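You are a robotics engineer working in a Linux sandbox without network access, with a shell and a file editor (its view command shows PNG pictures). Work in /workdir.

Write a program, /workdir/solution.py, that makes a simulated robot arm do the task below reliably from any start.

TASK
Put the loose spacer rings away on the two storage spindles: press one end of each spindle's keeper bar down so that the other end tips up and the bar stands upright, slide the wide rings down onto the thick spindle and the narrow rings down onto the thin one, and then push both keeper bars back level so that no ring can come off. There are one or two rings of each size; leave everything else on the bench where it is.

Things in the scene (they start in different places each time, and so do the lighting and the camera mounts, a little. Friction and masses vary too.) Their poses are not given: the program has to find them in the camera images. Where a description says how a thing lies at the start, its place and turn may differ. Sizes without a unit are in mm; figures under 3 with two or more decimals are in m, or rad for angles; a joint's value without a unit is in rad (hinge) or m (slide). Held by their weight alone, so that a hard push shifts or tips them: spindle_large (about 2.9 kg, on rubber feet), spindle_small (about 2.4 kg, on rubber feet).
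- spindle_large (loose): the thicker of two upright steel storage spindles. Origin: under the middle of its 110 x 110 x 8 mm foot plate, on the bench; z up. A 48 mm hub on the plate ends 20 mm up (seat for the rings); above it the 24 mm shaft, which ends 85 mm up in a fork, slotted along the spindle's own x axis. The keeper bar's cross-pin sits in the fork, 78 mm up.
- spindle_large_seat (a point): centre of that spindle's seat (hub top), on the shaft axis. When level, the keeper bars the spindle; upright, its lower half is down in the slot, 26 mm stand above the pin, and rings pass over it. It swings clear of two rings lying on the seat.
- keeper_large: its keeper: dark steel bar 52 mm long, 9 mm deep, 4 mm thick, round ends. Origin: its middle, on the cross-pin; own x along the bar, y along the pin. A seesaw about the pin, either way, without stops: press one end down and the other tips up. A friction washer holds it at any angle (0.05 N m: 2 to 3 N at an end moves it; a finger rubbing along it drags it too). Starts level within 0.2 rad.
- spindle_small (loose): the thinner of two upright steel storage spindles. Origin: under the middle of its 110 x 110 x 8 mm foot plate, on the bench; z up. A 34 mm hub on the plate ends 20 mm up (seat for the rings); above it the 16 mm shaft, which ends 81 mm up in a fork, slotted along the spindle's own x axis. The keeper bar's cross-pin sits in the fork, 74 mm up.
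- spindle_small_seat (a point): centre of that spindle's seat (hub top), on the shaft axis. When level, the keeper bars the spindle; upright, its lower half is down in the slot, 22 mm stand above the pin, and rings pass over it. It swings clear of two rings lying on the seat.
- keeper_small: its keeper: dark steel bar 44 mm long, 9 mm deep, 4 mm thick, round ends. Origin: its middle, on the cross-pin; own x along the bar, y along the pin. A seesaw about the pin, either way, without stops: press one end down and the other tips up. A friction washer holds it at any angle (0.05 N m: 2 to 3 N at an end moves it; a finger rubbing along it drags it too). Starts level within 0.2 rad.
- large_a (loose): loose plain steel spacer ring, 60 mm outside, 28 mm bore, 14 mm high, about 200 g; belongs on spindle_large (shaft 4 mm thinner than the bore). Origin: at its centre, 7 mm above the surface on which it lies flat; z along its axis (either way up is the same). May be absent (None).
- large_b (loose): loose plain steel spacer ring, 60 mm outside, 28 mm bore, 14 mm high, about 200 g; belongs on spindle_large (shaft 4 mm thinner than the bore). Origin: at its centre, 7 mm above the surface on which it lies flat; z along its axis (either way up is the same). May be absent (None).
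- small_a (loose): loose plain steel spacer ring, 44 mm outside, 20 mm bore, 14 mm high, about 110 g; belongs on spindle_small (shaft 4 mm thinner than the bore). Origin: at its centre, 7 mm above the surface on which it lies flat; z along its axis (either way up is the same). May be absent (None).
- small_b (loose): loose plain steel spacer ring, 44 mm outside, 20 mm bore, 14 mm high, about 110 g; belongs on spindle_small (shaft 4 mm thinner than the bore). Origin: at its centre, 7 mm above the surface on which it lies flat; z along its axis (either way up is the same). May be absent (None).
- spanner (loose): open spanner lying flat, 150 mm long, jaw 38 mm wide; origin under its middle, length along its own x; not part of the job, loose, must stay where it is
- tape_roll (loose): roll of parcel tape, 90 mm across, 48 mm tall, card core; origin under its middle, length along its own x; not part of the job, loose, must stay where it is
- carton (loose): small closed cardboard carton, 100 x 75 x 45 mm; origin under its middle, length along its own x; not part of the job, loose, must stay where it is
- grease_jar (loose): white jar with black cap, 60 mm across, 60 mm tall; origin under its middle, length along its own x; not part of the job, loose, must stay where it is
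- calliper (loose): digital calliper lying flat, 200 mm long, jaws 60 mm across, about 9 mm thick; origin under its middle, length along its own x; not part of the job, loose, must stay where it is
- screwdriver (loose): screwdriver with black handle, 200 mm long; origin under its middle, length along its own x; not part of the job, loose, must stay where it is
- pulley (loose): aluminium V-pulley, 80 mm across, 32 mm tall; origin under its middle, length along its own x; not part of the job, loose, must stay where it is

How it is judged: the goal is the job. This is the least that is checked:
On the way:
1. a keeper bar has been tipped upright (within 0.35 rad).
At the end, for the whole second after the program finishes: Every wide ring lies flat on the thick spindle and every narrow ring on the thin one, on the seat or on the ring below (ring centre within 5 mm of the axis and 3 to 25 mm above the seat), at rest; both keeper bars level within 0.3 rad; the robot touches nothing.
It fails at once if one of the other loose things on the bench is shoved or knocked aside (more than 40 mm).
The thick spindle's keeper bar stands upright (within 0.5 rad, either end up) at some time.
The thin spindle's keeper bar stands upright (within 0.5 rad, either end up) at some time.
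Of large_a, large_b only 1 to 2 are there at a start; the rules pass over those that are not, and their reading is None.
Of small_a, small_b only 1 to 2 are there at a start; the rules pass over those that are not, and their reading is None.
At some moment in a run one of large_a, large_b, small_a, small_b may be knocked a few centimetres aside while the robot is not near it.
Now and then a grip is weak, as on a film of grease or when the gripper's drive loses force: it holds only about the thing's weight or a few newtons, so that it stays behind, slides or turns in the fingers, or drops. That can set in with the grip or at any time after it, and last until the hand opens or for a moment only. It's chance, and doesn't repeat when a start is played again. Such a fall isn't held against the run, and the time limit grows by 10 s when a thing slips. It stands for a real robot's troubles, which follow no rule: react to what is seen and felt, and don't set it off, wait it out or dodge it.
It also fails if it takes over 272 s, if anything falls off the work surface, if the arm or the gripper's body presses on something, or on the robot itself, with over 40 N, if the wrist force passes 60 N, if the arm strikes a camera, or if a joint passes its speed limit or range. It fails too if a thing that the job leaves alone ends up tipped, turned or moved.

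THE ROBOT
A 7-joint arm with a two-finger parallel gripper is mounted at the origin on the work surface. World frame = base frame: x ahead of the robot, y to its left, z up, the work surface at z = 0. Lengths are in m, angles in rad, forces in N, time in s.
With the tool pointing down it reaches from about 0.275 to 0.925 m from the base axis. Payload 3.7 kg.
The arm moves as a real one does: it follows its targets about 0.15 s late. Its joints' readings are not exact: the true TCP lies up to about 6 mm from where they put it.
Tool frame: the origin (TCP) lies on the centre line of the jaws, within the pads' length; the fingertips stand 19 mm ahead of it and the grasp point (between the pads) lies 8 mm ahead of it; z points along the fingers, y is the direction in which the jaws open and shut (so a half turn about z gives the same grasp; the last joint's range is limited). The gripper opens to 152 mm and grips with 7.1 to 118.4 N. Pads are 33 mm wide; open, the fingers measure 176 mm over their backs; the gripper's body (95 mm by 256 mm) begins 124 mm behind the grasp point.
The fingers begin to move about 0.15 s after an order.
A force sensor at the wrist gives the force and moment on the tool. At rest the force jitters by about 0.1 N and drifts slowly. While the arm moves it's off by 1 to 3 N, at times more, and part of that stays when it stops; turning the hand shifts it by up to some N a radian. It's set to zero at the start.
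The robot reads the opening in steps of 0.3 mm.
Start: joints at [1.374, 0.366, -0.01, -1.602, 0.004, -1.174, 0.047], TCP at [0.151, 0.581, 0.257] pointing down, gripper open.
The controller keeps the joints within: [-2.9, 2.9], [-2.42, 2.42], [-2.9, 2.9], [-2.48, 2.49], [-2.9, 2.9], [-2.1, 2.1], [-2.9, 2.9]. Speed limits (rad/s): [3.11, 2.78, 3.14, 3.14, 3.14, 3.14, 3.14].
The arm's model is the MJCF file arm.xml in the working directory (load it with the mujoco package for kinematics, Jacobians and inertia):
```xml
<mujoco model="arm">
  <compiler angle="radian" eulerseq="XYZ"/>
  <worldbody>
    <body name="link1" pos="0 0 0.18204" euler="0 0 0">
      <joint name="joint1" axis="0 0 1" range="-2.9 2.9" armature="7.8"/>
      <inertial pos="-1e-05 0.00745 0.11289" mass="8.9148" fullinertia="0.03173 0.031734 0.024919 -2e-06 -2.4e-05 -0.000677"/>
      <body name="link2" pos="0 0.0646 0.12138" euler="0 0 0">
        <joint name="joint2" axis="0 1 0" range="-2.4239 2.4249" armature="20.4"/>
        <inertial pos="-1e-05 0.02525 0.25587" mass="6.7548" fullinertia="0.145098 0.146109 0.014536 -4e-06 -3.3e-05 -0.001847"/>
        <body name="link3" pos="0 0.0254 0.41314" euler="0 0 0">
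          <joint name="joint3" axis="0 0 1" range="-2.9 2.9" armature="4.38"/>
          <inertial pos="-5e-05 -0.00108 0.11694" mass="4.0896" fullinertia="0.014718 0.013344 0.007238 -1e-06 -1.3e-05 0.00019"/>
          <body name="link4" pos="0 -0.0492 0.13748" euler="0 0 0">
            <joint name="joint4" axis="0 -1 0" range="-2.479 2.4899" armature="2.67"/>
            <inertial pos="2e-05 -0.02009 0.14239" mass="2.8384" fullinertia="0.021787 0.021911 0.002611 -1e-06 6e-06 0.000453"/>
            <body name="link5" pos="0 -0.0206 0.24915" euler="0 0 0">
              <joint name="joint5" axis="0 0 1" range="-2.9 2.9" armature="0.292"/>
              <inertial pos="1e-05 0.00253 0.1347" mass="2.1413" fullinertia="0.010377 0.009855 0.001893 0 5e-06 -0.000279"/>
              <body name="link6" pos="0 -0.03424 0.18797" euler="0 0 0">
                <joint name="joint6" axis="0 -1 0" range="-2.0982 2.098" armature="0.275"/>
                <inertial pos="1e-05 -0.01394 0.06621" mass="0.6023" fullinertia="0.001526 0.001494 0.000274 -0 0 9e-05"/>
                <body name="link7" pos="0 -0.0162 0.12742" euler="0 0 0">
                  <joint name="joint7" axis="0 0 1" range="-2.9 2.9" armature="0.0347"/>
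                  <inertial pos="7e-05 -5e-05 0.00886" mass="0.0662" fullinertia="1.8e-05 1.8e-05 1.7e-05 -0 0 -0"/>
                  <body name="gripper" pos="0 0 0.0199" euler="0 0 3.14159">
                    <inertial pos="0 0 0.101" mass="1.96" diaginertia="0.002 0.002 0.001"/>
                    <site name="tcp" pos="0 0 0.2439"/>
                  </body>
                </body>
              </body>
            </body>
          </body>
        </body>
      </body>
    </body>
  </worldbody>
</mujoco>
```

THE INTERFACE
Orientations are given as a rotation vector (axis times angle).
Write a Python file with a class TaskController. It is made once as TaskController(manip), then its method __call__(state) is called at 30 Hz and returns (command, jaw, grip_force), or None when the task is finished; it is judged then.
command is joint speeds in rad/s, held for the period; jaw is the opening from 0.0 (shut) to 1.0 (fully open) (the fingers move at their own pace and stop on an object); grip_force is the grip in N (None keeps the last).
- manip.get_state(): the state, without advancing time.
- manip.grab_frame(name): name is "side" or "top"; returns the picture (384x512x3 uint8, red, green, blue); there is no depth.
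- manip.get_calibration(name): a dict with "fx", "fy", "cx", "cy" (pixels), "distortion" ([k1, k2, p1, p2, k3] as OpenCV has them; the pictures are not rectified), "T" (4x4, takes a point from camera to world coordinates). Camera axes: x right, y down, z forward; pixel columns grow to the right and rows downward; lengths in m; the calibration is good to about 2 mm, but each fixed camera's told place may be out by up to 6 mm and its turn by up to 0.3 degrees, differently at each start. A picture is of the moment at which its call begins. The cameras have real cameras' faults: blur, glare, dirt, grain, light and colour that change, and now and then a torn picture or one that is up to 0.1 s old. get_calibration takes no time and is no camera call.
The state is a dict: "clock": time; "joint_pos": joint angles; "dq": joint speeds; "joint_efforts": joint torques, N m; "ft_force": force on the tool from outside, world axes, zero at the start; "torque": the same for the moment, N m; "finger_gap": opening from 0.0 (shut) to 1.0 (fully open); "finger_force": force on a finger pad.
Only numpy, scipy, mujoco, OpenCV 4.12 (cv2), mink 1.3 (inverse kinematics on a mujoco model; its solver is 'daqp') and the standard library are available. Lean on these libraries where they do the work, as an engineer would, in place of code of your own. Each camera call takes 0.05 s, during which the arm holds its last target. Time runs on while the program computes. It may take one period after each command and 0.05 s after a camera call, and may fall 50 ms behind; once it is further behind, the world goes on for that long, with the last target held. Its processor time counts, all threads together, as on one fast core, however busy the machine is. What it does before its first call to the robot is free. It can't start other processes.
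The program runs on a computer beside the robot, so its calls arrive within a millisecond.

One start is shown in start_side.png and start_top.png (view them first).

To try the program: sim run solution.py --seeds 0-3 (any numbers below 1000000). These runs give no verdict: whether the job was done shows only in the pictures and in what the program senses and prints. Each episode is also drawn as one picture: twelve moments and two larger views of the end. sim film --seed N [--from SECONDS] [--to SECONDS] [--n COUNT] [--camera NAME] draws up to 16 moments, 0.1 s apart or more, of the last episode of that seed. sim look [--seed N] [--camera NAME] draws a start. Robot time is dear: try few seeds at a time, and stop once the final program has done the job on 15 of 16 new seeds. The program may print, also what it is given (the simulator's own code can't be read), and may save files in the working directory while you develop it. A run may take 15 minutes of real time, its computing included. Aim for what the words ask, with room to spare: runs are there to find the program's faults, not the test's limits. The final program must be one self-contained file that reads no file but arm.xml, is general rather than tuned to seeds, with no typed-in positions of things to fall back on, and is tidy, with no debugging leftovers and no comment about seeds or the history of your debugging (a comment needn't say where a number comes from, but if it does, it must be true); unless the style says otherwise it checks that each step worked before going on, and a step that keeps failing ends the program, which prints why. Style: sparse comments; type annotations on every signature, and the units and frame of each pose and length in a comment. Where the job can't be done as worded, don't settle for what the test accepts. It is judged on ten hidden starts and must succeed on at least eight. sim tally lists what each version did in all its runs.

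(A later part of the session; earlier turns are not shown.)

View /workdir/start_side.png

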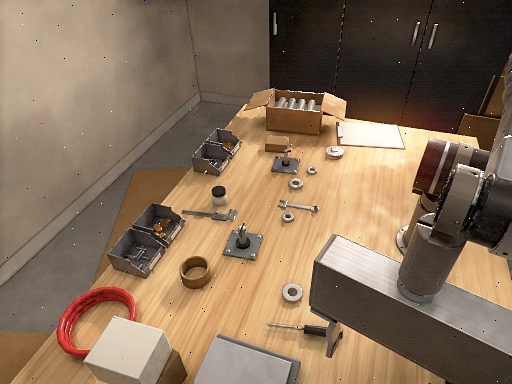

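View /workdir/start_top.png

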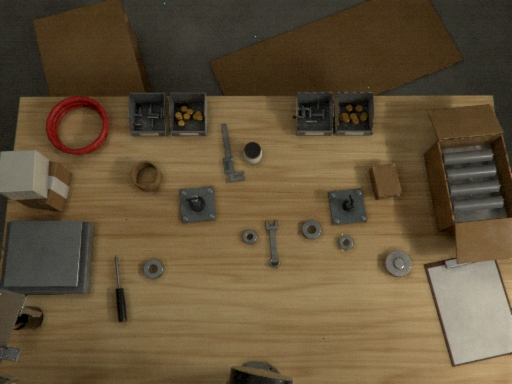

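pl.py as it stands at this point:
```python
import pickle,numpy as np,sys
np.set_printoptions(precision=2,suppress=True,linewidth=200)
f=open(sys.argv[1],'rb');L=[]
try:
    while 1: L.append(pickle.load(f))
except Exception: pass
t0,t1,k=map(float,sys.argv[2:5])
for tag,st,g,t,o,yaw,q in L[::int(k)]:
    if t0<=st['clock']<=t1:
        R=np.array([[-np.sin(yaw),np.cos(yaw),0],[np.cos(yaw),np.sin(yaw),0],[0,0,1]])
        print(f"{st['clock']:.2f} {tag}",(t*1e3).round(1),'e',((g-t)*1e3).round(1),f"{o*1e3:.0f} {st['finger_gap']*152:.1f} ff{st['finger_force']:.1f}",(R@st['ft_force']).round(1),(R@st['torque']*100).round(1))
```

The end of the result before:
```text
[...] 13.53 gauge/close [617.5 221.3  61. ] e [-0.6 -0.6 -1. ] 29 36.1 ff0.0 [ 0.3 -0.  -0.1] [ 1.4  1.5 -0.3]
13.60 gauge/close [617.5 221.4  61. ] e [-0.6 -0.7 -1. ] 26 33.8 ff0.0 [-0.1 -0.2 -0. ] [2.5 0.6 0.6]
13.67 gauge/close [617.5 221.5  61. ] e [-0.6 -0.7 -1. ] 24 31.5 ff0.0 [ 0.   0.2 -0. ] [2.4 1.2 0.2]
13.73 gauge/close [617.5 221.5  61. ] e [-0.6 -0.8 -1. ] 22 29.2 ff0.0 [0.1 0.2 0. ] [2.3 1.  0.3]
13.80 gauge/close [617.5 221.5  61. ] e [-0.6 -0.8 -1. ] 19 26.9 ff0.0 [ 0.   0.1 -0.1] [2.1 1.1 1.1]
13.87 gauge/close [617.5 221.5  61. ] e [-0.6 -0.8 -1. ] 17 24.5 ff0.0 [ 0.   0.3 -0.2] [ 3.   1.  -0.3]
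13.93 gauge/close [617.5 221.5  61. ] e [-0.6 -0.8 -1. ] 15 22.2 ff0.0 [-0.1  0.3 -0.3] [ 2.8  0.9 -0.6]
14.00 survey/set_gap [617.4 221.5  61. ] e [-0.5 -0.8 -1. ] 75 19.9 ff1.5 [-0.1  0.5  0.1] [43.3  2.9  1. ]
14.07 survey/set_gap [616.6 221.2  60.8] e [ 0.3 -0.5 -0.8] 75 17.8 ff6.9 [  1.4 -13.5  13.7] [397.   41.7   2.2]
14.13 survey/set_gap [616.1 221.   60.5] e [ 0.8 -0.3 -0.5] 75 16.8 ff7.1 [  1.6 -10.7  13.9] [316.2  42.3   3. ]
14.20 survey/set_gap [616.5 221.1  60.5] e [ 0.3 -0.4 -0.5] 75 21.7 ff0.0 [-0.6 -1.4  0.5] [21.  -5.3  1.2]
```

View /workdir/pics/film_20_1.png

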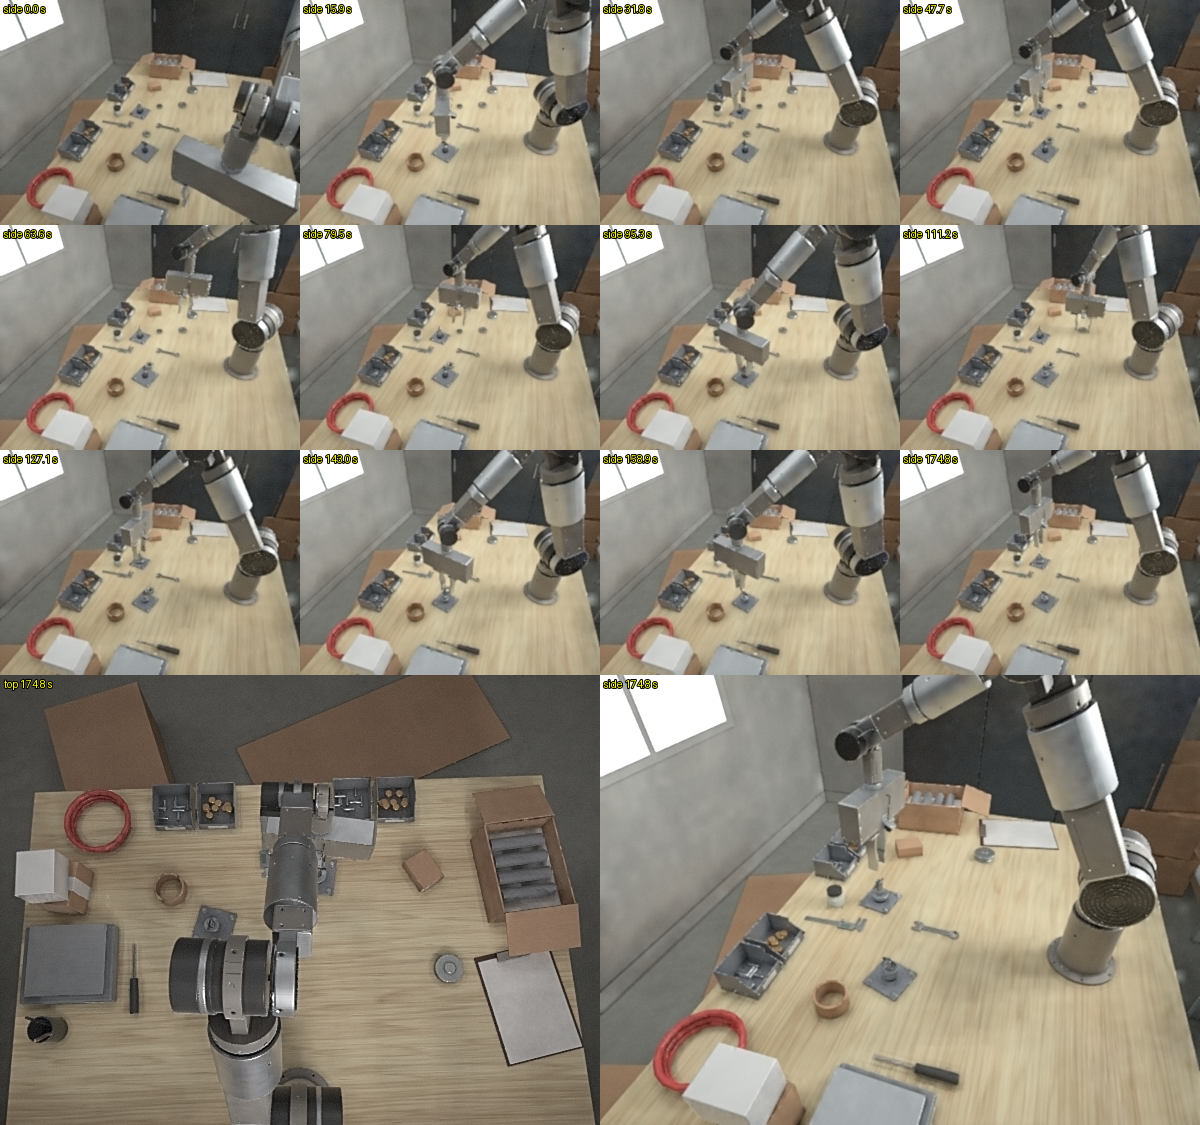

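```bash
cd /workdir; python pl.py d/log195371.pkl 71.9 73.1 2 | cut -c1-130; echo; python pl.py d/log195371.pkl 111.4 112.6 3 | cut -c1-130; echo; python pl.py d/log206638.pkl 98.5 99.7 3 | cut -c1-130; echo;  python pl.py d/log195371.pkl 115 127.4 5 | cut -c1-130;  python pl.py d/log195371.pkl 156 163 4 | cut -c1-130
```

```text
71.91 pick/close [496.3 150.9   1.6] e [-0.   0.  -0.5] 42 54.7 ff0.0 [0.4 0.6 0.4] [ 1.5  1.2 -0.5]
71.97 pick/close [496.3 150.9   1.6] e [-0.   0.  -0.5] 38 50.9 ff0.0 [0.5 0.6 0.3] [ 1.8  1.3 -0.8]
72.04 pick/close [496.3 150.9   1.6] e [ 0.   0.  -0.5] 34 46.7 ff0.4 [0.5 0.9 0.4] [12.9  2.4 -0.8]
72.11 pick/close [496.3 150.9   1.6] e [-0.   0.  -0.5] 34 42.9 ff16.4 [ 0.4  1.  -0.4] [-3.3  2.3 -0.8]
72.17 pick/close [496.3 150.9   1.6] e [-0.   0.  -0.5] 34 42.9 ff18.0 [0.3 0.7 0.1] [ 0.8  2.8 -0.9]
72.24 pick/close [496.3 150.9   1.6] e [ 0.  -0.  -0.5] 34 42.9 ff18.0 [0.2 0.6 0.1] [ 0.6  2.7 -1.1]
72.31 stow/rise [496.3 150.9   1.6] e [-0.   0.   1.1] 34 42.6 ff11.4 [0.3 0.7 0.6] [ 4.2  1.3 -1.1]
72.38 stow/rise [496.3 150.9   1.6] e [-0.   0.   2.8] 34 42.6 ff9.1 [0.2 0.5 0.6] [ 3.9  0.8 -1.1]
72.44 stow/rise [496.3 150.9   1.6] e [-0.   0.   4.5] 34 42.6 ff9.0 [0.2 0.6 0.6] [ 4.9  1.3 -0.7]
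72.51 stow/rise [496.3 150.9   1.6] e [-0.   0.   6.1] 34 42.6 ff9.0 [0.3 0.6 0.6] [ 4.4  1.  -0.5]
72.58 stow/rise [495.4 150.6   1.6] e [0.8 0.3 7.8] 34 42.6 ff9.0 [ 1.  -0.1  0.6] [-8.   6.7 -0.5]
72.64 stow/rise [493.6 149.9   2.2] e [2.7 1.  8.8] 34 42.6 ff9.0 [ 0.2 -0.1 -0.8] [ 1.8  2.1 -0.8]
72.71 rise/move [492.7 149.6   4.1] e [3.6 1.3 9.1] 34 42.6 ff9.0 [ 0.6  0.7 -1.1] [ 1.1  1.1 -0.4]
72.78 rise/move [492.3 149.5   6.5] e [ 4.   1.4 12.8] 34 42.3 ff9.0 [ 0.7  0.3 -0.3] [-2.7  3.   0.2]
72.84 rise/move [491.5 149.3   9.3] e [ 4.8  1.6 19.9] 34 42.1 ff8.9 [ 0.8 -0.7 -1.2] [ 8.3 -1.8 -0.1]
72.91 rise/move [491.3 149.3  14.2] e [ 5.   1.6 27.9] 34 37.2 ff0.0 [ 0.3  0.1 -1.3] [ 4.7 -0.5  0.2]
72.97 rise/move [492.4 149.7  22.3] e [ 3.9  1.2 35. ] 34 34.9 ff0.0 [-0.2  0.9 -1.4] [ 1.2  1.9 -0.1]
73.04 rise/move [493.4 150.3  33.5] e [ 2.9  0.6 40.3] 34 34.1 ff0.0 [ 1.4  1.2 -1.3] [-2.2  2.  -0.6]

111.47 pick/close [ 380.4 -235.4    1.3] e [-0.2 -0.3 -0.4] 50 60.7 ff0.0 [-2.5  2.7 -0.2] [-5.4  0.3 -6.3]
111.57 pick/close [ 380.5 -235.4    1.3] e [-0.3 -0.3 -0.4] 50 58.1 ff18.0 [-2.5  2.4  0. ] [-4.4 -3.  -4.8]
111.67 stow/rise [ 380.6 -235.3    1.3] e [-0.4 -0.4  0.4] 50 58.1 ff18.0 [-2.4  2.4 -0.2] [-9.9  4.4 -4.7]
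111.77 stow/rise [ 380.8 -234.9    1.3] e [-0.6 -0.8  2.9] 50 58.1 ff18.0 [-2.6  2.7  0. ] [-10.5   6.2  -5.1]
111.87 stow/rise [ 380.9 -234.7    1.3] e [-0.7 -1.   5.4] 50 58.1 ff18.0 [-2.5  2.5  0.3] [-10.1   7.5  -4.9]
111.97 stow/rise [ 379.7 -234.     1.4] e [ 0.5 -1.7  7.8] 50 58.1 ff18.0 [-2.5  1.7 -1.3] [ 3.5  1.9 -4.9]
112.07 rise/move [ 377.6 -232.8    3.5] e [ 2.6 -2.9  7.9] 50 58.1 ff18.0 [-2.7  3.  -1. ] [-4.6 -1.6 -5.6]
112.17 rise/move [ 377.  -232.5    7. ] e [ 3.2 -3.2 12.2] 50 58.1 ff18.0 [-3.3  1.3 -1.7] [ 0.2 -0.8 -5.3]
112.27 rise/move [ 376.2 -232.    11.7] e [ 3.9 -3.7 23.5] 50 58.1 ff18.0 [-3.1  2.5 -2.2] [-9.9 -6.2 -4.9]
112.37 rise/move [ 377.6 -232.6   22.4] e [ 2.6 -3.2 34.8] 50 58.1 ff18.0 [-2.5  1.5 -3.1] [ 0.7  1.  -5.2]
112.47 rise/move [ 378.6 -232.8   39.7] e [ 1.6 -2.9 42.5] 50 58.1 ff18.0 [-3.7  1.6 -2. ] [-2.  -0.2 -4.7]
112.57 rise/move [ 379.1 -232.8   62. ] e [ 1.1 -2.9 44.5] 50 58.1 ff18.0 [-2.7  1.3 -2.9] [-3.  -1.7 -5.7]

98.53 pick/close [516.1  61.9   1.3] e [-0.1  0.8 -0.5] 58 70.7 ff0.0 [ 0.1 -0.2  0.4] [ 1.6 -0.6 -0.1]
98.62 pick/close [516.2  61.8   1.3] e [-0.1  0.9 -0.5] 52 64.8 ff0.0 [-0.1 -0.2 -0. ] [ 2.2 -0.3 -0.5]
98.72 pick/close [516.1  61.7   1.3] e [-0.1  0.9 -0.5] 50 58.9 ff0.4 [-0.  -0.2 -0.3] [12.5  3.4 -0.1]
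98.83 pick/close [516.1  61.7   1.3] e [-0.1  0.9 -0.5] 50 58.1 ff18.0 [-0.1 -0.2 -1. ] [ 5.4  0.2 -0.5]
98.92 stow/rise [516.1  61.7   1.3] e [-0.1  0.9  1.2] 50 58.1 ff18.0 [-0.2 -0.2 -0.9] [ 6.6  2.  -0.3]
99.03 stow/rise [516.1  61.7   1.3] e [-0.1  0.9  3.7] 50 58.1 ff18.0 [-0.  -0.  -0.9] [5.7 1.  0.1]
99.12 stow/rise [516.1  61.7   1.3] e [-0.1  0.9  6.2] 50 58.1 ff18.0 [-0.  -0.2 -0.9] [ 6.6  1.1 -0.2]
99.22 stow/rise [514.4  61.4   1.5] e [1.7 1.2 8.5] 50 58.1 ff18.0 [ 0.1  0.2 -2.5] [ 1.1  1.4 -0.1]
99.33 rise/move [512.3  61.1   3.8] e [3.7 1.5 9.2] 50 58.1 ff18.0 [-0.4 -0.1 -1.9] [ 3.1 -0.5 -0.1]
99.42 rise/move [511.6  61.    7.5] e [ 4.4  1.6 16.2] 50 58.1 ff18.0 [ 0.3 -0.2 -2.2] [-4.4  3.5  0.2]
99.53 rise/move [510.8  60.5  13.9] e [ 5.3  2.1 28.1] 50 58.1 ff18.0 [ 0.5 -1.3 -5.2] [ 8.  -2.3  1. ]
99.62 rise/move [512.6  60.7  27.3] e [ 3.5  1.9 38.1] 50 58.1 ff18.0 [ 0.1 -0.7 -3.4] [-2.8  1.8  0.1]

115.00 tare/wait [590.1 -65.1  95.1] e [-0.8  0.  -0.3] 50 58.1 ff18.0 [-2.7 -0.1 -1.4] [ 0.5 -3.1 -1.2]
115.17 ring_over_axis/lower [590.2 -65.1  94.8] e [-0.9  0.  -5. ] 50 58.1 ff18.0 [-3.   0.2 -1.3] [ 0.6 -2.4 -1.4]
115.33 ring_over_axis/lower [590.5 -65.1  92.1] e [-1.2  0.1 -7.3] 50 58.1 ff18.0 [-1.9 -0.3 -1. ] [-0.1 -2.1 -1.2]
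115.50 ring_over_axis/lower [589.8 -64.7  86.1] e [-0.5 -0.4 -6.3] 50 58.1 ff18.0 [-2.8  0.  -1.3] [-1.9 -3.9 -1. ]
115.67 ring_over_axis/lower [589.6 -64.4  80.7] e [-0.3 -0.7 -5.9] 50 58.1 ff18.0 [-2.5  0.3 -1.5] [ 0.  -3.1 -1.8]
115.83 ring_over_axis/lower [589.6 -64.4  75.7] e [-0.2 -0.7 -4.9] 50 58.1 ff18.0 [-1.9 -0.2 -0.9] [-0.1 -2.4 -0.9]
116.00 tare/wait [589.3 -64.4  71.8] e [ 0.  -0.7 -1. ] 50 58.1 ff18.0 [-2.3  0.1 -1.7] [ 0.5 -3.6 -1.5]
116.17 tare/wait [589.5 -64.4  71.4] e [-0.2 -0.6 -0.6] 50 58.1 ff18.0 [-2.6 -0.  -1.3] [ 0.4 -2.  -0.5]
116.33 tare/wait [589.5 -64.4  71.4] e [-0.2 -0.6 -0.6] 50 58.1 ff18.0 [-2.5 -0.1 -1. ] [ 0.1 -2.1 -1.3]
116.50 ring_over_axis/feel_sideways [589.4 -64.9  71.4] e [ 0.5 -0.3 -0.6] 50 58.1 ff18.0 [-2.6  0.3 -1.5] [-2.  -2.4 -1.4]
116.67 ring_over_axis/feel_sideways [589.4 -65.2  71.5] e [ 2.  -0.2 -0.6] 50 58.1 ff18.0 [-2.6 -0.  -1.4] [ 0.6 -3.1 -1.2]
116.83 ring_over_axis/feel_sideways [588.9 -65.2  70.2] e [ 4.  -0.4  0.6] 50 58.1 ff18.0 [-2.5 -0.1 -1.2] [-1.   0.9 -2.5]
117.00 ring_over_axis/feel_sideways [590.3 -65.3  69.5] e [ 4.  -0.6  1.3] 50 58.1 ff18.0 [-2.5  0.1 -2. ] [ 0.8 -3.9 -0.6]
117.17 ring_over_axis/feel_sideways [594.  -65.5  70.8] e [ 1.9 -0.6  0. ] 50 58.1 ff18.0 [-2.7  0.1 -1.6] [ 0.8 -3.1 -1.5]
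117.33 ring_over_axis/feel_sideways [595.7 -65.8  71.2] e [ 1.6 -0.6 -0.4] 50 58.1 ff18.0 [-2.3 -0.8 -1.8] [ 4.8 -2.3 -0.9]
117.50 ring_over_axis/feel_sideways [597.2 -67.   71.4] e [ 1.6  0.4 -0.6] 50 58.1 ff18.0 [-2.7 -0.6 -1.8] [ 0.7 -1.8 -0.1]
117.67 ring_over_axis/feel_sideways [598.6 -67.7  71.5] e [ 1.7  0.8 -0.7] 50 58.1 ff18.0 [-2.6 -0.3 -1.4] [ 1.4 -3.1 -0.9]
117.83 ring_over_axis/feel_sideways [600.1 -68.   71.5] e [ 1.7  0.9 -0.7] 50 58.1 ff18.0 [-2.2 -0.2 -1.9] [ 0.9 -3.5 -1.6]
118.00 ring_over_axis/feel_sideways [601.6 -68.2  71.5] e [ 1.6  0.8 -0.7] 50 58.1 ff18.0 [-2.8 -0.6 -1.6] [ 0.8 -2.3 -0.5]
118.17 ring_over_axis/feel_sideways [602.8 -68.3  71.5] e [ 1.9  0.8 -0.7] 50 58.1 ff18.0 [-4.  -0.  -1.3] [  2.9 -40.3  -0.9]
118.33 ring_over_axis/move [602.9 -68.5  71.2] e [-6.9  1.2 -0.4] 50 58.1 ff18.0 [-5.9 -0.3 -1.9] [  9.9 -97.2  -0.6]
118.50 ring_over_axis/move [599.3 -68.4  69. ] e [-7.3  1.8  3.9] 50 58.1 ff18.0 [-1.7  0.3 -3.7] [ 1.3  5.6 -1. ]
118.67 ring_over_axis/move [593.9 -68.1  72.1] e [-1.9  1.5 20.9] 50 58.1 ff18.0 [-3.1  0.5 -2.7] [ -1.5 -16.8  -1.6]
118.83 ring_over_axis/move [587.7 -67.6  89.1] e [ 4.4  0.9 30.6] 50 58.1 ff18.0 [-4.2  0.4 -3. ] [ -1.9 -24.9  -1. ]
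119.00 ring_over_axis/move [590.2 -67.5 116.6] e [ 1.8  0.9 15.2] 50 58.1 ff18.0 [-2.4 -0.6 -0.6] [ 0.1 -2.6 -1.7]
119.17 come_down/move [592.7 -67.6 131.3] e [11.9  2.1  3. ] 50 58.1 ff18.0 [-3.5 -0.8 -0.3] [ -1.2 -12.5  -0.4]
119.33 come_down/move [605.8 -68.4 140.5] e [24.   5.4 -1.2] 50 58.1 ff18.0 [-4.4 -1.5  1.1] [ -0.8 -14.3  -1. ]
119.50 come_down/move [628.9 -67.8 144.7] e [13.4  6.2 -2.9] 50 58.1 ff18.0 [-1.5 -1.2 -1.7] [ 0.3  4.8 -1.6]
119.67 come_down/move [641.8 -65.8 144.6] e [  0.   -0.2 -13.9] 50 58.1 ff18.0 [-2.  -0.1 -0.1] [ 6.7  8.2 -1.7]
119.83 come_down/move [644.2 -65.8 136. ] e [ -3.2  -6.9 -22.1] 50 58.1 ff18.0 [-2.3 -1.   0.5] [-2.3  8.6 -1.3]
120.00 tare/wait [644.1 -68.2 118.8] e [-3.2 -5.3 -7. ] 50 58.1 ff18.0 [-2.5  0.3 -2.5] [-2.4 -5.8 -1.8]
120.17 tare/wait [642.1 -71.5 113.1] e [-1.2 -2.1 -1.3] 50 58.1 ff18.0 [-2.2 -0.1 -1.9] [-1.1 -4.  -1. ]
120.33 tare/wait [641.9 -73.1 112.7] e [-1.  -0.4 -0.9] 50 58.1 ff18.0 [-2.2  0.1 -1.5] [-0.  -2.6 -1.2]
120.50 stow/lower [641.6 -73.8 112.4] e [-0.7  0.3 -3.2] 50 58.1 ff18.0 [-2.7 -0.  -1.1] [ 0.1 -2.5 -0.9]
120.67 stow/lower [641.8 -74.1 111.1] e [-0.9  0.5 -5.3] 50 58.1 ff18.0 [-2.1  0.2 -1.2] [ 0.8 -4.  -2. ]
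120.83 stow/lower [641.3 -74.  107.1] e [-0.4  0.5 -4.6] 50 58.1 ff18.0 [-1.7 -0.5 -1.3] [ 1.6 -3.5 -0.7]
121.00 stow/lower [641.  -74.1 103.4] e [-0.1  0.5 -4.3] 50 58.1 ff18.0 [-2.1 -0.2 -1.4] [ 0.9 -1.9 -0.9]
121.17 stow/lower [641.  -74.1 100.1] e [-0.1  0.6 -4.3] 50 58.1 ff18.0 [-2.   0.1 -0.8] [-0.1 -1.8 -0.4]
121.33 stow/lower [641.2 -73.4  96.7] e [-0.2 -0.1 -4.2] 50 58.1 ff18.0 [-2.2 -0.2 -1.6] [ 3.1 -2.3 -1.1]
121.50 stow/lower [641.1 -73.4  93.4] e [-0.2 -0.2 -4.2] 50 58.1 ff18.0 [-2.4 -0.4 -1.7] [ 0.6 -2.2 -1.3]
121.67 stow/lower [641.1 -73.4  90. ] e [-0.2 -0.1 -4.2] 50 58.1 ff18.0 [-2.7  0.  -1.3] [ 0.2 -2.7 -1.6]
121.83 stow/lower [641.1 -73.4  86.7] e [-0.1 -0.1 -4.2] 50 58.1 ff18.0 [-2.6 -0.3 -1.6] [-0.3 -3.2 -1. ]
122.00 stow/lower [641.  -73.4  83.4] e [-0.1 -0.1 -4.2] 50 58.1 ff18.0 [-2.3  0.5 -1.4] [ 0.4 -2.3 -0.8]
122.17 stow/lower [641.  -73.4  80. ] e [-0.1 -0.1 -4.2] 50 58.1 ff18.0 [-2.3  0.1 -1.5] [ 0.1 -2.1 -1.6]
122.33 stow/lower [641.  -73.5  76.7] e [-0.1 -0.1 -4.2] 50 58.1 ff18.0 [-2.4  0.4 -1.5] [ 0.  -2.  -2.1]
122.50 stow/lower [641.  -73.5  73.4] e [-0.1 -0.  -4.2] 50 58.1 ff18.0 [-2.9  0.2 -1.5] [-0.1 -2.  -1.7]
122.67 stow/lower [641.  -73.5  70. ] e [-0.1 -0.  -4.2] 50 58.1 ff18.0 [-2.1 -0.2 -1.6] [ 0.5 -2.3 -1.3]
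122.83 stow/lower [641.  -73.5  66.7] e [-0.1 -0.  -4.2] 50 58.1 ff18.0 [-2.6 -0.2 -1.3] [ 0.2 -1.7 -1.1]
123.00 stow/lower [641.  -73.5  63.4] e [-0.   0.  -4.2] 50 58.1 ff18.0 [-2.1  0.5 -0.9] [ 0.5 -1.8 -0.9]
123.17 stow/lower [640.9 -73.1  60. ] e [-0.  -0.4 -4.2] 50 58.1 ff18.0 [-2.4 -0.4 -1.2] [ 0.8 -1.2 -2. ]
123.33 stow/lower [641.  -73.1  56.6] e [-0.  -0.4 -4.2] 50 58.1 ff18.0 [-2.1  0.3 -1.8] [-0.8 -2.3 -1.9]
123.50 stow/lower [641.  -73.1  53.3] e [-0.  -0.4 -4.2] 50 58.1 ff18.0 [-2.8 -0.2 -1.1] [-0.3 -2.3 -1.4]
123.67 stow/lower [641.  -73.1  50. ] e [-0.  -0.4 -4.2] 50 58.1 ff18.0 [-1.7  0.7 -1.1] [-0.1 -2.1 -1.5]
123.83 stow/lower [641.  -73.2  46.7] e [-0.1 -0.3 -4.2] 50 58.1 ff18.0 [-2.1 -0.5 -1.9] [ 0.3 -2.1 -1.4]
124.00 stow/lower [640.9 -73.2  43.4] e [ 0.  -0.3 -1.6] 50 58.1 ff18.0 [-2.4 -0.2 -1.4] [-0.  -1.5 -0.8]
124.17 seat/lower [640.9 -73.2  42.3] e [-0.  -0.3 -3.2] 50 58.1 ff18.0 [-2.4 -0.2 -1. ] [ 0.4 -3.  -1.1]
124.33 seat/lower [641.2 -73.2  40.2] e [-0.3 -0.3 -4.4] 50 58.1 ff18.0 [-2.3  0.3 -0.9] [-0.6 -2.4 -1.1]
124.50 seat/lower [640.9 -73.2  36.6] e [-0.  -0.3 -4.1] 50 58.1 ff18.0 [-1.5  0.  -1. ] [-0.2 -2.1 -1.1]
124.67 seat/lower [640.9 -73.3  33.3] e [-0.  -0.2 -4.1] 50 58.1 ff18.0 [-2.9 -0.5 -1.4] [ 0.4 -2.3 -1. ]
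124.83 seat/lower [641.  -73.3  30. ] e [-0.  -0.2 -2.2] 50 58.1 ff18.0 [-2.1  0.1 -0.7] [ 0.4 -0.8 -1.3]
125.00 seat/lower [640.7 -74.   28.5] e [ 0.3  0.5 -1.6] 50 58.1 ff18.0 [-2.4  0.5 -1.7] [-1.3 -3.4 -1.4]
125.17 seat/lower [641.  -73.8  27.8] e [-0.   0.2 -2.4] 50 58.1 ff18.0 [-2.2 -0.3 -1.1] [ 3.9 -3.1 -1.7]
125.33 seat/lower [640.8 -73.8  26.3] e [ 0.1  0.3 -2.3] 50 58.1 ff18.0 [-2.3  0.3 -2. ] [-0.6 -3.2 -1.6]
125.50 seat/lower [640.8 -73.8  24.7] e [ 0.1  0.3 -2.3] 50 58.1 ff18.0 [-2.8 -0.  -1.2] [-0.5 -2.5 -1.4]
125.67 seat/lower [640.8 -73.8  23.2] e [ 0.1  0.3 -2.3] 50 58.1 ff18.0 [-2.2 -0.  -1.3] [ 0.2 -3.3 -1.6]
125.83 seat/lower [640.9 -73.8  21.7] e [ 0.1  0.3 -2.3] 50 58.1 ff18.0 [-2.5  0.1 -1.6] [ 0.6 -2.5 -0.8]
126.00 seat/set_gap [640.9 -73.8  20.9] e [0.  0.3 2.1] 82 58.1 ff18.0 [-4.1 -0.5 14.7] [ 49.3 -53.6  -0.1]
126.17 seat/set_gap [640.8 -73.8  20.8] e [0.1 0.3 2.2] 82 68.7 ff0.0 [-2.7 -0.   0.3] [ 2.9 -6.4 -0.7]
126.33 seat/rise [640.8 -73.8  20.8] e [0.1 0.3 3.8] 82 81.6 ff0.0 [-2.   0.4  0.8] [-0.3  0.8 -2.3]
126.50 seat/rise [638.5 -73.7  20.8] e [2.4 0.1 8. ] 82 82.1 ff0.0 [-2.2  0.4 -0. ] [-0.2 -0.3 -0.9]
126.67 seat/rise [636.9 -73.5  25. ] e [ 4.  -0.   7.9] 82 82.1 ff0.0 [-1.7  0.4  0.7] [ 0.2 -1.4 -1.3]
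126.83 rise/move [637.9 -73.5  31.6] e [ 3.   0.  15.1] 82 82.1 ff0.0 [-2.   0.6 -0.5] [ 0.9 -0.3 -1. ]
127.00 rise/move [639.  -73.5  46.1] e [ 1.9 -0.1 34.9] 82 82.1 ff0.0 [-3.5  0.2 -1.4] [ 0.4 -2.5 -1.1]
127.17 rise/move [640.4 -73.3  79.1] e [ 0.6 -0.2 40.1] 82 82.1 ff0.0 [-3.4  0.1 -0.2] [-0.  -1.3 -1.4]
127.33 rise/move [641.5 -73.1 117.1] e [-0.5 -0.4 25.7] 82 82.1 ff0.0 [-2.7 -1.8  1.3] [ 0.6 -3.  -2.2]
156.03 tare/wait [521.8 223.5 101.8] e [-1.4 -0.9 -1.7] 104 104.0 ff0.0 [0.2 0.  0.7] [ 1.8  1.1 -0.5]
156.17 level_keeper/lower [521.5 223.4 101.4] e [-1.1 -0.7 -3.4] 104 104.0 ff0.0 [0.4 0.2 0.9] [ 2.3  0.9 -0.3]
156.30 level_keeper/lower [521.6 223.4 100.5] e [-1.2 -0.8 -6.4] 104 104.0 ff0.0 [ 0.6 -0.4  1.4] [1.2 1.5 0.7]
156.43 level_keeper/lower [521.  223.2  96.4] e [-0.6 -0.5 -6.3] 104 104.0 ff0.0 [0.9 0.4 0.9] [ 2.5  0.7 -0.4]
156.57 level_keeper/lower [520.6 223.   91.9] e [-0.2 -0.3 -5.8] 104 104.0 ff0.0 [0.6 0.  0.6] [ 1.7  1.  -0. ]
156.70 level_keeper/lower [520.5 222.9  87.8] e [-0.1 -0.2 -5.8] 104 104.0 ff0.0 [-0.1  0.5  0.1] [ 1.7  1.  -0.3]
156.83 level_keeper/lower [520.4 222.9  84.1] e [ 0.  -0.2 -2. ] 104 104.0 ff0.0 [0.1 0.3 1.3] [0.8 1.1 0.4]
156.97 level_keeper/close [520.3 222.8  82.6] e [ 0.1 -0.1 -0.5] 96 104.0 ff0.0 [ 0.3 -0.   0.4] [1.6 1.  0.5]
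157.10 level_keeper/close [520.5 222.9  82.6] e [-0.1 -0.2 -0.5] 85 101.7 ff0.0 [ 0.2 -0.   0.6] [0.8 1.3 0.1]
157.23 level_keeper/close [520.5 222.9  82.6] e [-0.1 -0.2 -0.5] 75 91.9 ff0.0 [0.2 0.1 0.6] [ 1.5  1.3 -0.3]
157.37 level_keeper/close [520.5 222.9  82.6] e [-0.1 -0.2 -0.5] 64 81.3 ff0.0 [0.2 0.1 0.6] [ 1.5  0.5 -0.8]
157.50 level_keeper/close [520.5 222.9  82.6] e [-0.1 -0.2 -0.5] 53 70.7 ff0.0 [0.1 0.2 0.6] [ 1.5  1.1 -0.3]
157.63 level_keeper/close [519.9 223.   82.4] e [ 0.5 -0.4 -0.4] 43 60.2 ff3.7 [-0.3 -5.7  7.9] [193.7   2.   -1.2]
157.77 level_keeper/close [519.8 223.1  82.3] e [ 0.6 -0.4 -0.3] 32 49.3 ff2.4 [ 0.5 -4.5  1.9] [143.7  13.4  -0.7]
157.90 level_keeper/close [519.8 223.1  82.3] e [ 0.6 -0.4 -0.3] 21 38.7 ff1.6 [ 0.3 -4.   0.9] [130.7   0.1  -0.1]
158.03 level_keeper/close [519.8 223.1  82.3] e [ 0.6 -0.4 -0.3] 16 28.1 ff1.3 [ 0.1 -3.2  1.3] [101.8  -0.   -0.2]
158.17 level_keeper/close [519.9 223.1  82.3] e [ 0.5 -0.4 -0.3] 16 18.1 ff0.9 [ 0.4 -1.7  1.8] [61.4 -0.2  0. ]
158.30 level_keeper/rise [519.9 223.1  82.3] e [ 0.5 -0.4  2.2] 16 16.3 ff0.9 [ 0.3 -1.4  1.8] [57.2 -0.9 -0.1]
158.43 level_keeper/rise [519.9 223.1  82.3] e [ 0.5 -0.4  5.5] 16 16.0 ff0.9 [ 0.2 -1.5  1.6] [58.5  0.3 -0. ]
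158.57 level_keeper/rise [518.6 222.3  82.4] e [1.8 0.4 8.8] 16 16.0 ff0.5 [1.7 1.7 1.4] [-17.3  28.3  -1.3]
158.70 rise/move [515.7 220.2  84.9] e [ 4.7  2.4 11.8] 16 16.0 ff0.0 [-0.4 -0.5 -0.9] [ 9.3 -6.4  0.4]
158.83 rise/move [517.8 221.3  92.3] e [ 2.6  1.4 11.7] 16 16.0 ff0.0 [ 0.4 -0.4  0.2] [0.6 2.2 0.7]
158.97 come_down/move [520.  222.4 101.6] e [-5.5  4.   5.9] 19 16.0 ff0.0 [1.1 1.4 1.4] [-2.2  3.9 -0.2]
159.10 come_down/move [519.1 222.9 107.2] e [-18.1  11.7   8.2] 19 18.3 ff0.0 [-0.5  0.8 -0.9] [ -6.8 -13.2   0.5]
159.23 come_down/move [512.3 231.1 115.7] e [-22.2   9.6   5.9] 19 18.8 ff0.0 [0.5 1.4 0.7] [-8.   4.3 -0.7]
159.37 come_down/move [497.7 238.8 122.2] e [-8.8  2.  -1.7] 19 18.8 ff0.0 [-0.2 -1.2  1.3] [15.7  1.4  0. ]
159.50 come_down/move [490.8 241.6 123.4] e [  0.3  -5.5 -15.9] 19 18.8 ff0.0 [ 1.6  0.  -0.1] [ 3.2 15.7 -0.1]
159.63 come_down/move [490.3 240.5 117.7] e [  3.   -9.1 -23.1] 19 18.8 ff0.0 [1.5 0.8 2.3] [10.9 11.6  0.3]
159.77 tare/wait [491.7 236.6 102.9] e [  1.9  -5.9 -10.4] 19 18.8 ff0.0 [-0.3 -0.2  0.1] [ 1.1  0.5 -0.2]
159.90 tare/wait [492.3 232.4  94.2] e [ 1.3 -1.8 -1.7] 19 18.8 ff0.0 [ 0.  -0.3 -0.6] [ 0.3 -2.1 -0.2]
160.03 tare/wait [493.7 231.3  93.4] e [-0.1 -0.7 -0.8] 19 18.8 ff0.0 [ 0.1  0.1 -0. ] [-0.1  0.7 -0.6]
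160.17 tare/wait [494.2 230.9  93.4] e [-0.7 -0.2 -0.8] 19 18.8 ff0.0 [-0.1  0.1  0.4] [ 1.7 -0.4 -0.3]
160.30 level_keeper/lower [494.5 230.7  93.4] e [-0.9 -0.1 -2. ] 20 18.8 ff0.0 [0.  0.3 0.3] [ 2.8 -0.4 -0.4]
160.43 level_keeper/lower [494.7 230.8  93.1] e [-1.1 -0.1 -3. ] 20 19.4 ff0.0 [0.5 0.5 0.6] [ 1.6  1.3 -0.5]
160.57 level_keeper/lower [494.  230.4  91.4] e [-0.4  0.3 -2.4] 21 19.9 ff0.0 [0.  0.3 0.1] [ 2.5 -0.7 -0.1]
160.70 level_keeper/lower [493.9 230.3  89.9] e [-0.3  0.4 -2.1] 21 20.4 ff0.0 [ 0.5 -0.1  0.3] [1.4 0.6 0.2]
160.83 level_keeper/lower [493.9 230.3  88.7] e [-0.4  0.4 -2.2] 22 21.2 ff0.0 [ 0.4 -0.4  0.4] [ 2.1  0.5 -0.1]
160.97 level_keeper/lower [494.  230.3  87.5] e [-0.4  0.3 -2.2] 23 21.7 ff0.0 [0.2 0.2 0.3] [1.6 1.4 0.3]
161.10 level_keeper/lower [494.  230.3  86.4] e [-0.4  0.4 -2.2] 23 22.5 ff0.0 [0.2 0.1 0.5] [2.  1.6 0.6]
161.23 level_keeper/lower [493.9 230.3  85.2] e [-0.4  0.4 -2.2] 24 23.0 ff0.0 [ 0.2 -0.2  0.5] [2.  1.2 1. ]
161.37 level_keeper/lower [493.9 230.3  84. ] e [-0.3  0.4 -2.2] 25 23.8 ff0.0 [ 0.4 -0.2  0.5] [ 1.5  0.3 -0.6]
161.50 level_keeper/lower [493.9 230.2  82.8] e [-0.3  0.4 -2.2] 25 24.3 ff0.0 [ 0.5 -0.1  0.1] [ 2.2  1.2 -0. ]
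161.63 level_keeper/lower [493.9 230.2  81.7] e [-0.3  0.4 -2.3] 26 24.8 ff1.3 [ 0.1 -0.8  3.4] [11.4  0.4 -0.3]
161.77 level_keeper/lower [494.1 230.3  80.6] e [-0.5  0.4 -2.4] 27 25.6 ff1.5 [-0.3 -0.1  3.4] [ -8.3 -12.2  -0.7]
161.90 level_keeper/lower [494.2 230.3  79.4] e [-0.6  0.3 -2.4] 27 26.1 ff1.7 [-0.5  0.2  3.6] [-26.8 -12.5  -0.7]
162.03 level_keeper/lower [494.3 230.3  78.1] e [-0.7  0.3 -2.4] 28 26.9 ff1.9 [-0.1  1.3  3.8] [-47.8 -12.1  -1.1]
162.17 level_keeper/lower [494.2 230.3  76.9] e [-0.7  0.4 -2.4] 28 27.4 ff2.0 [-0.1  1.7  4.1] [-64.1  -7.7   0. ]
162.30 level_keeper/lower [494.3 230.3  75.9] e [-0.7  0.4 -2.6] 29 28.1 ff6.7 [-0.6  1.6 14.1] [-49.3 -28.3   0.6]
162.43 level_keeper/rise [494.5 230.3  75.7] e [-0.9  0.4  5.4] 29 28.7 ff7.9 [-2.1  2.5 17.9] [-70.9 -60.4   2. ]
162.57 level_keeper/rise [494.3 230.2  75.8] e [-0.7  0.4  8.7] 29 28.9 ff6.8 [ 0.7  6.5 15.9] [-175.1   18.7   -1.1]
162.70 level_keeper/rise [492.8 229.5  76.4] e [ 0.8  1.1 11.4] 29 29.2 ff2.2 [3.1 4.2 3.8] [-125.6   93.6    5.3]
162.83 rise/move [487.9 227.   78.6] e [ 5.7  3.6 17.6] 29 29.2 ff0.0 [-0.9 -0.5 -0.3] [ 3.7  0.5 -0. ]
162.97 rise/move [489.  227.7  88. ] e [ 4.6  3.  28.4] 29 29.2 ff0.0 [ 0.9  0.8 -1. ] [0.3 2.6 0.1]
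```

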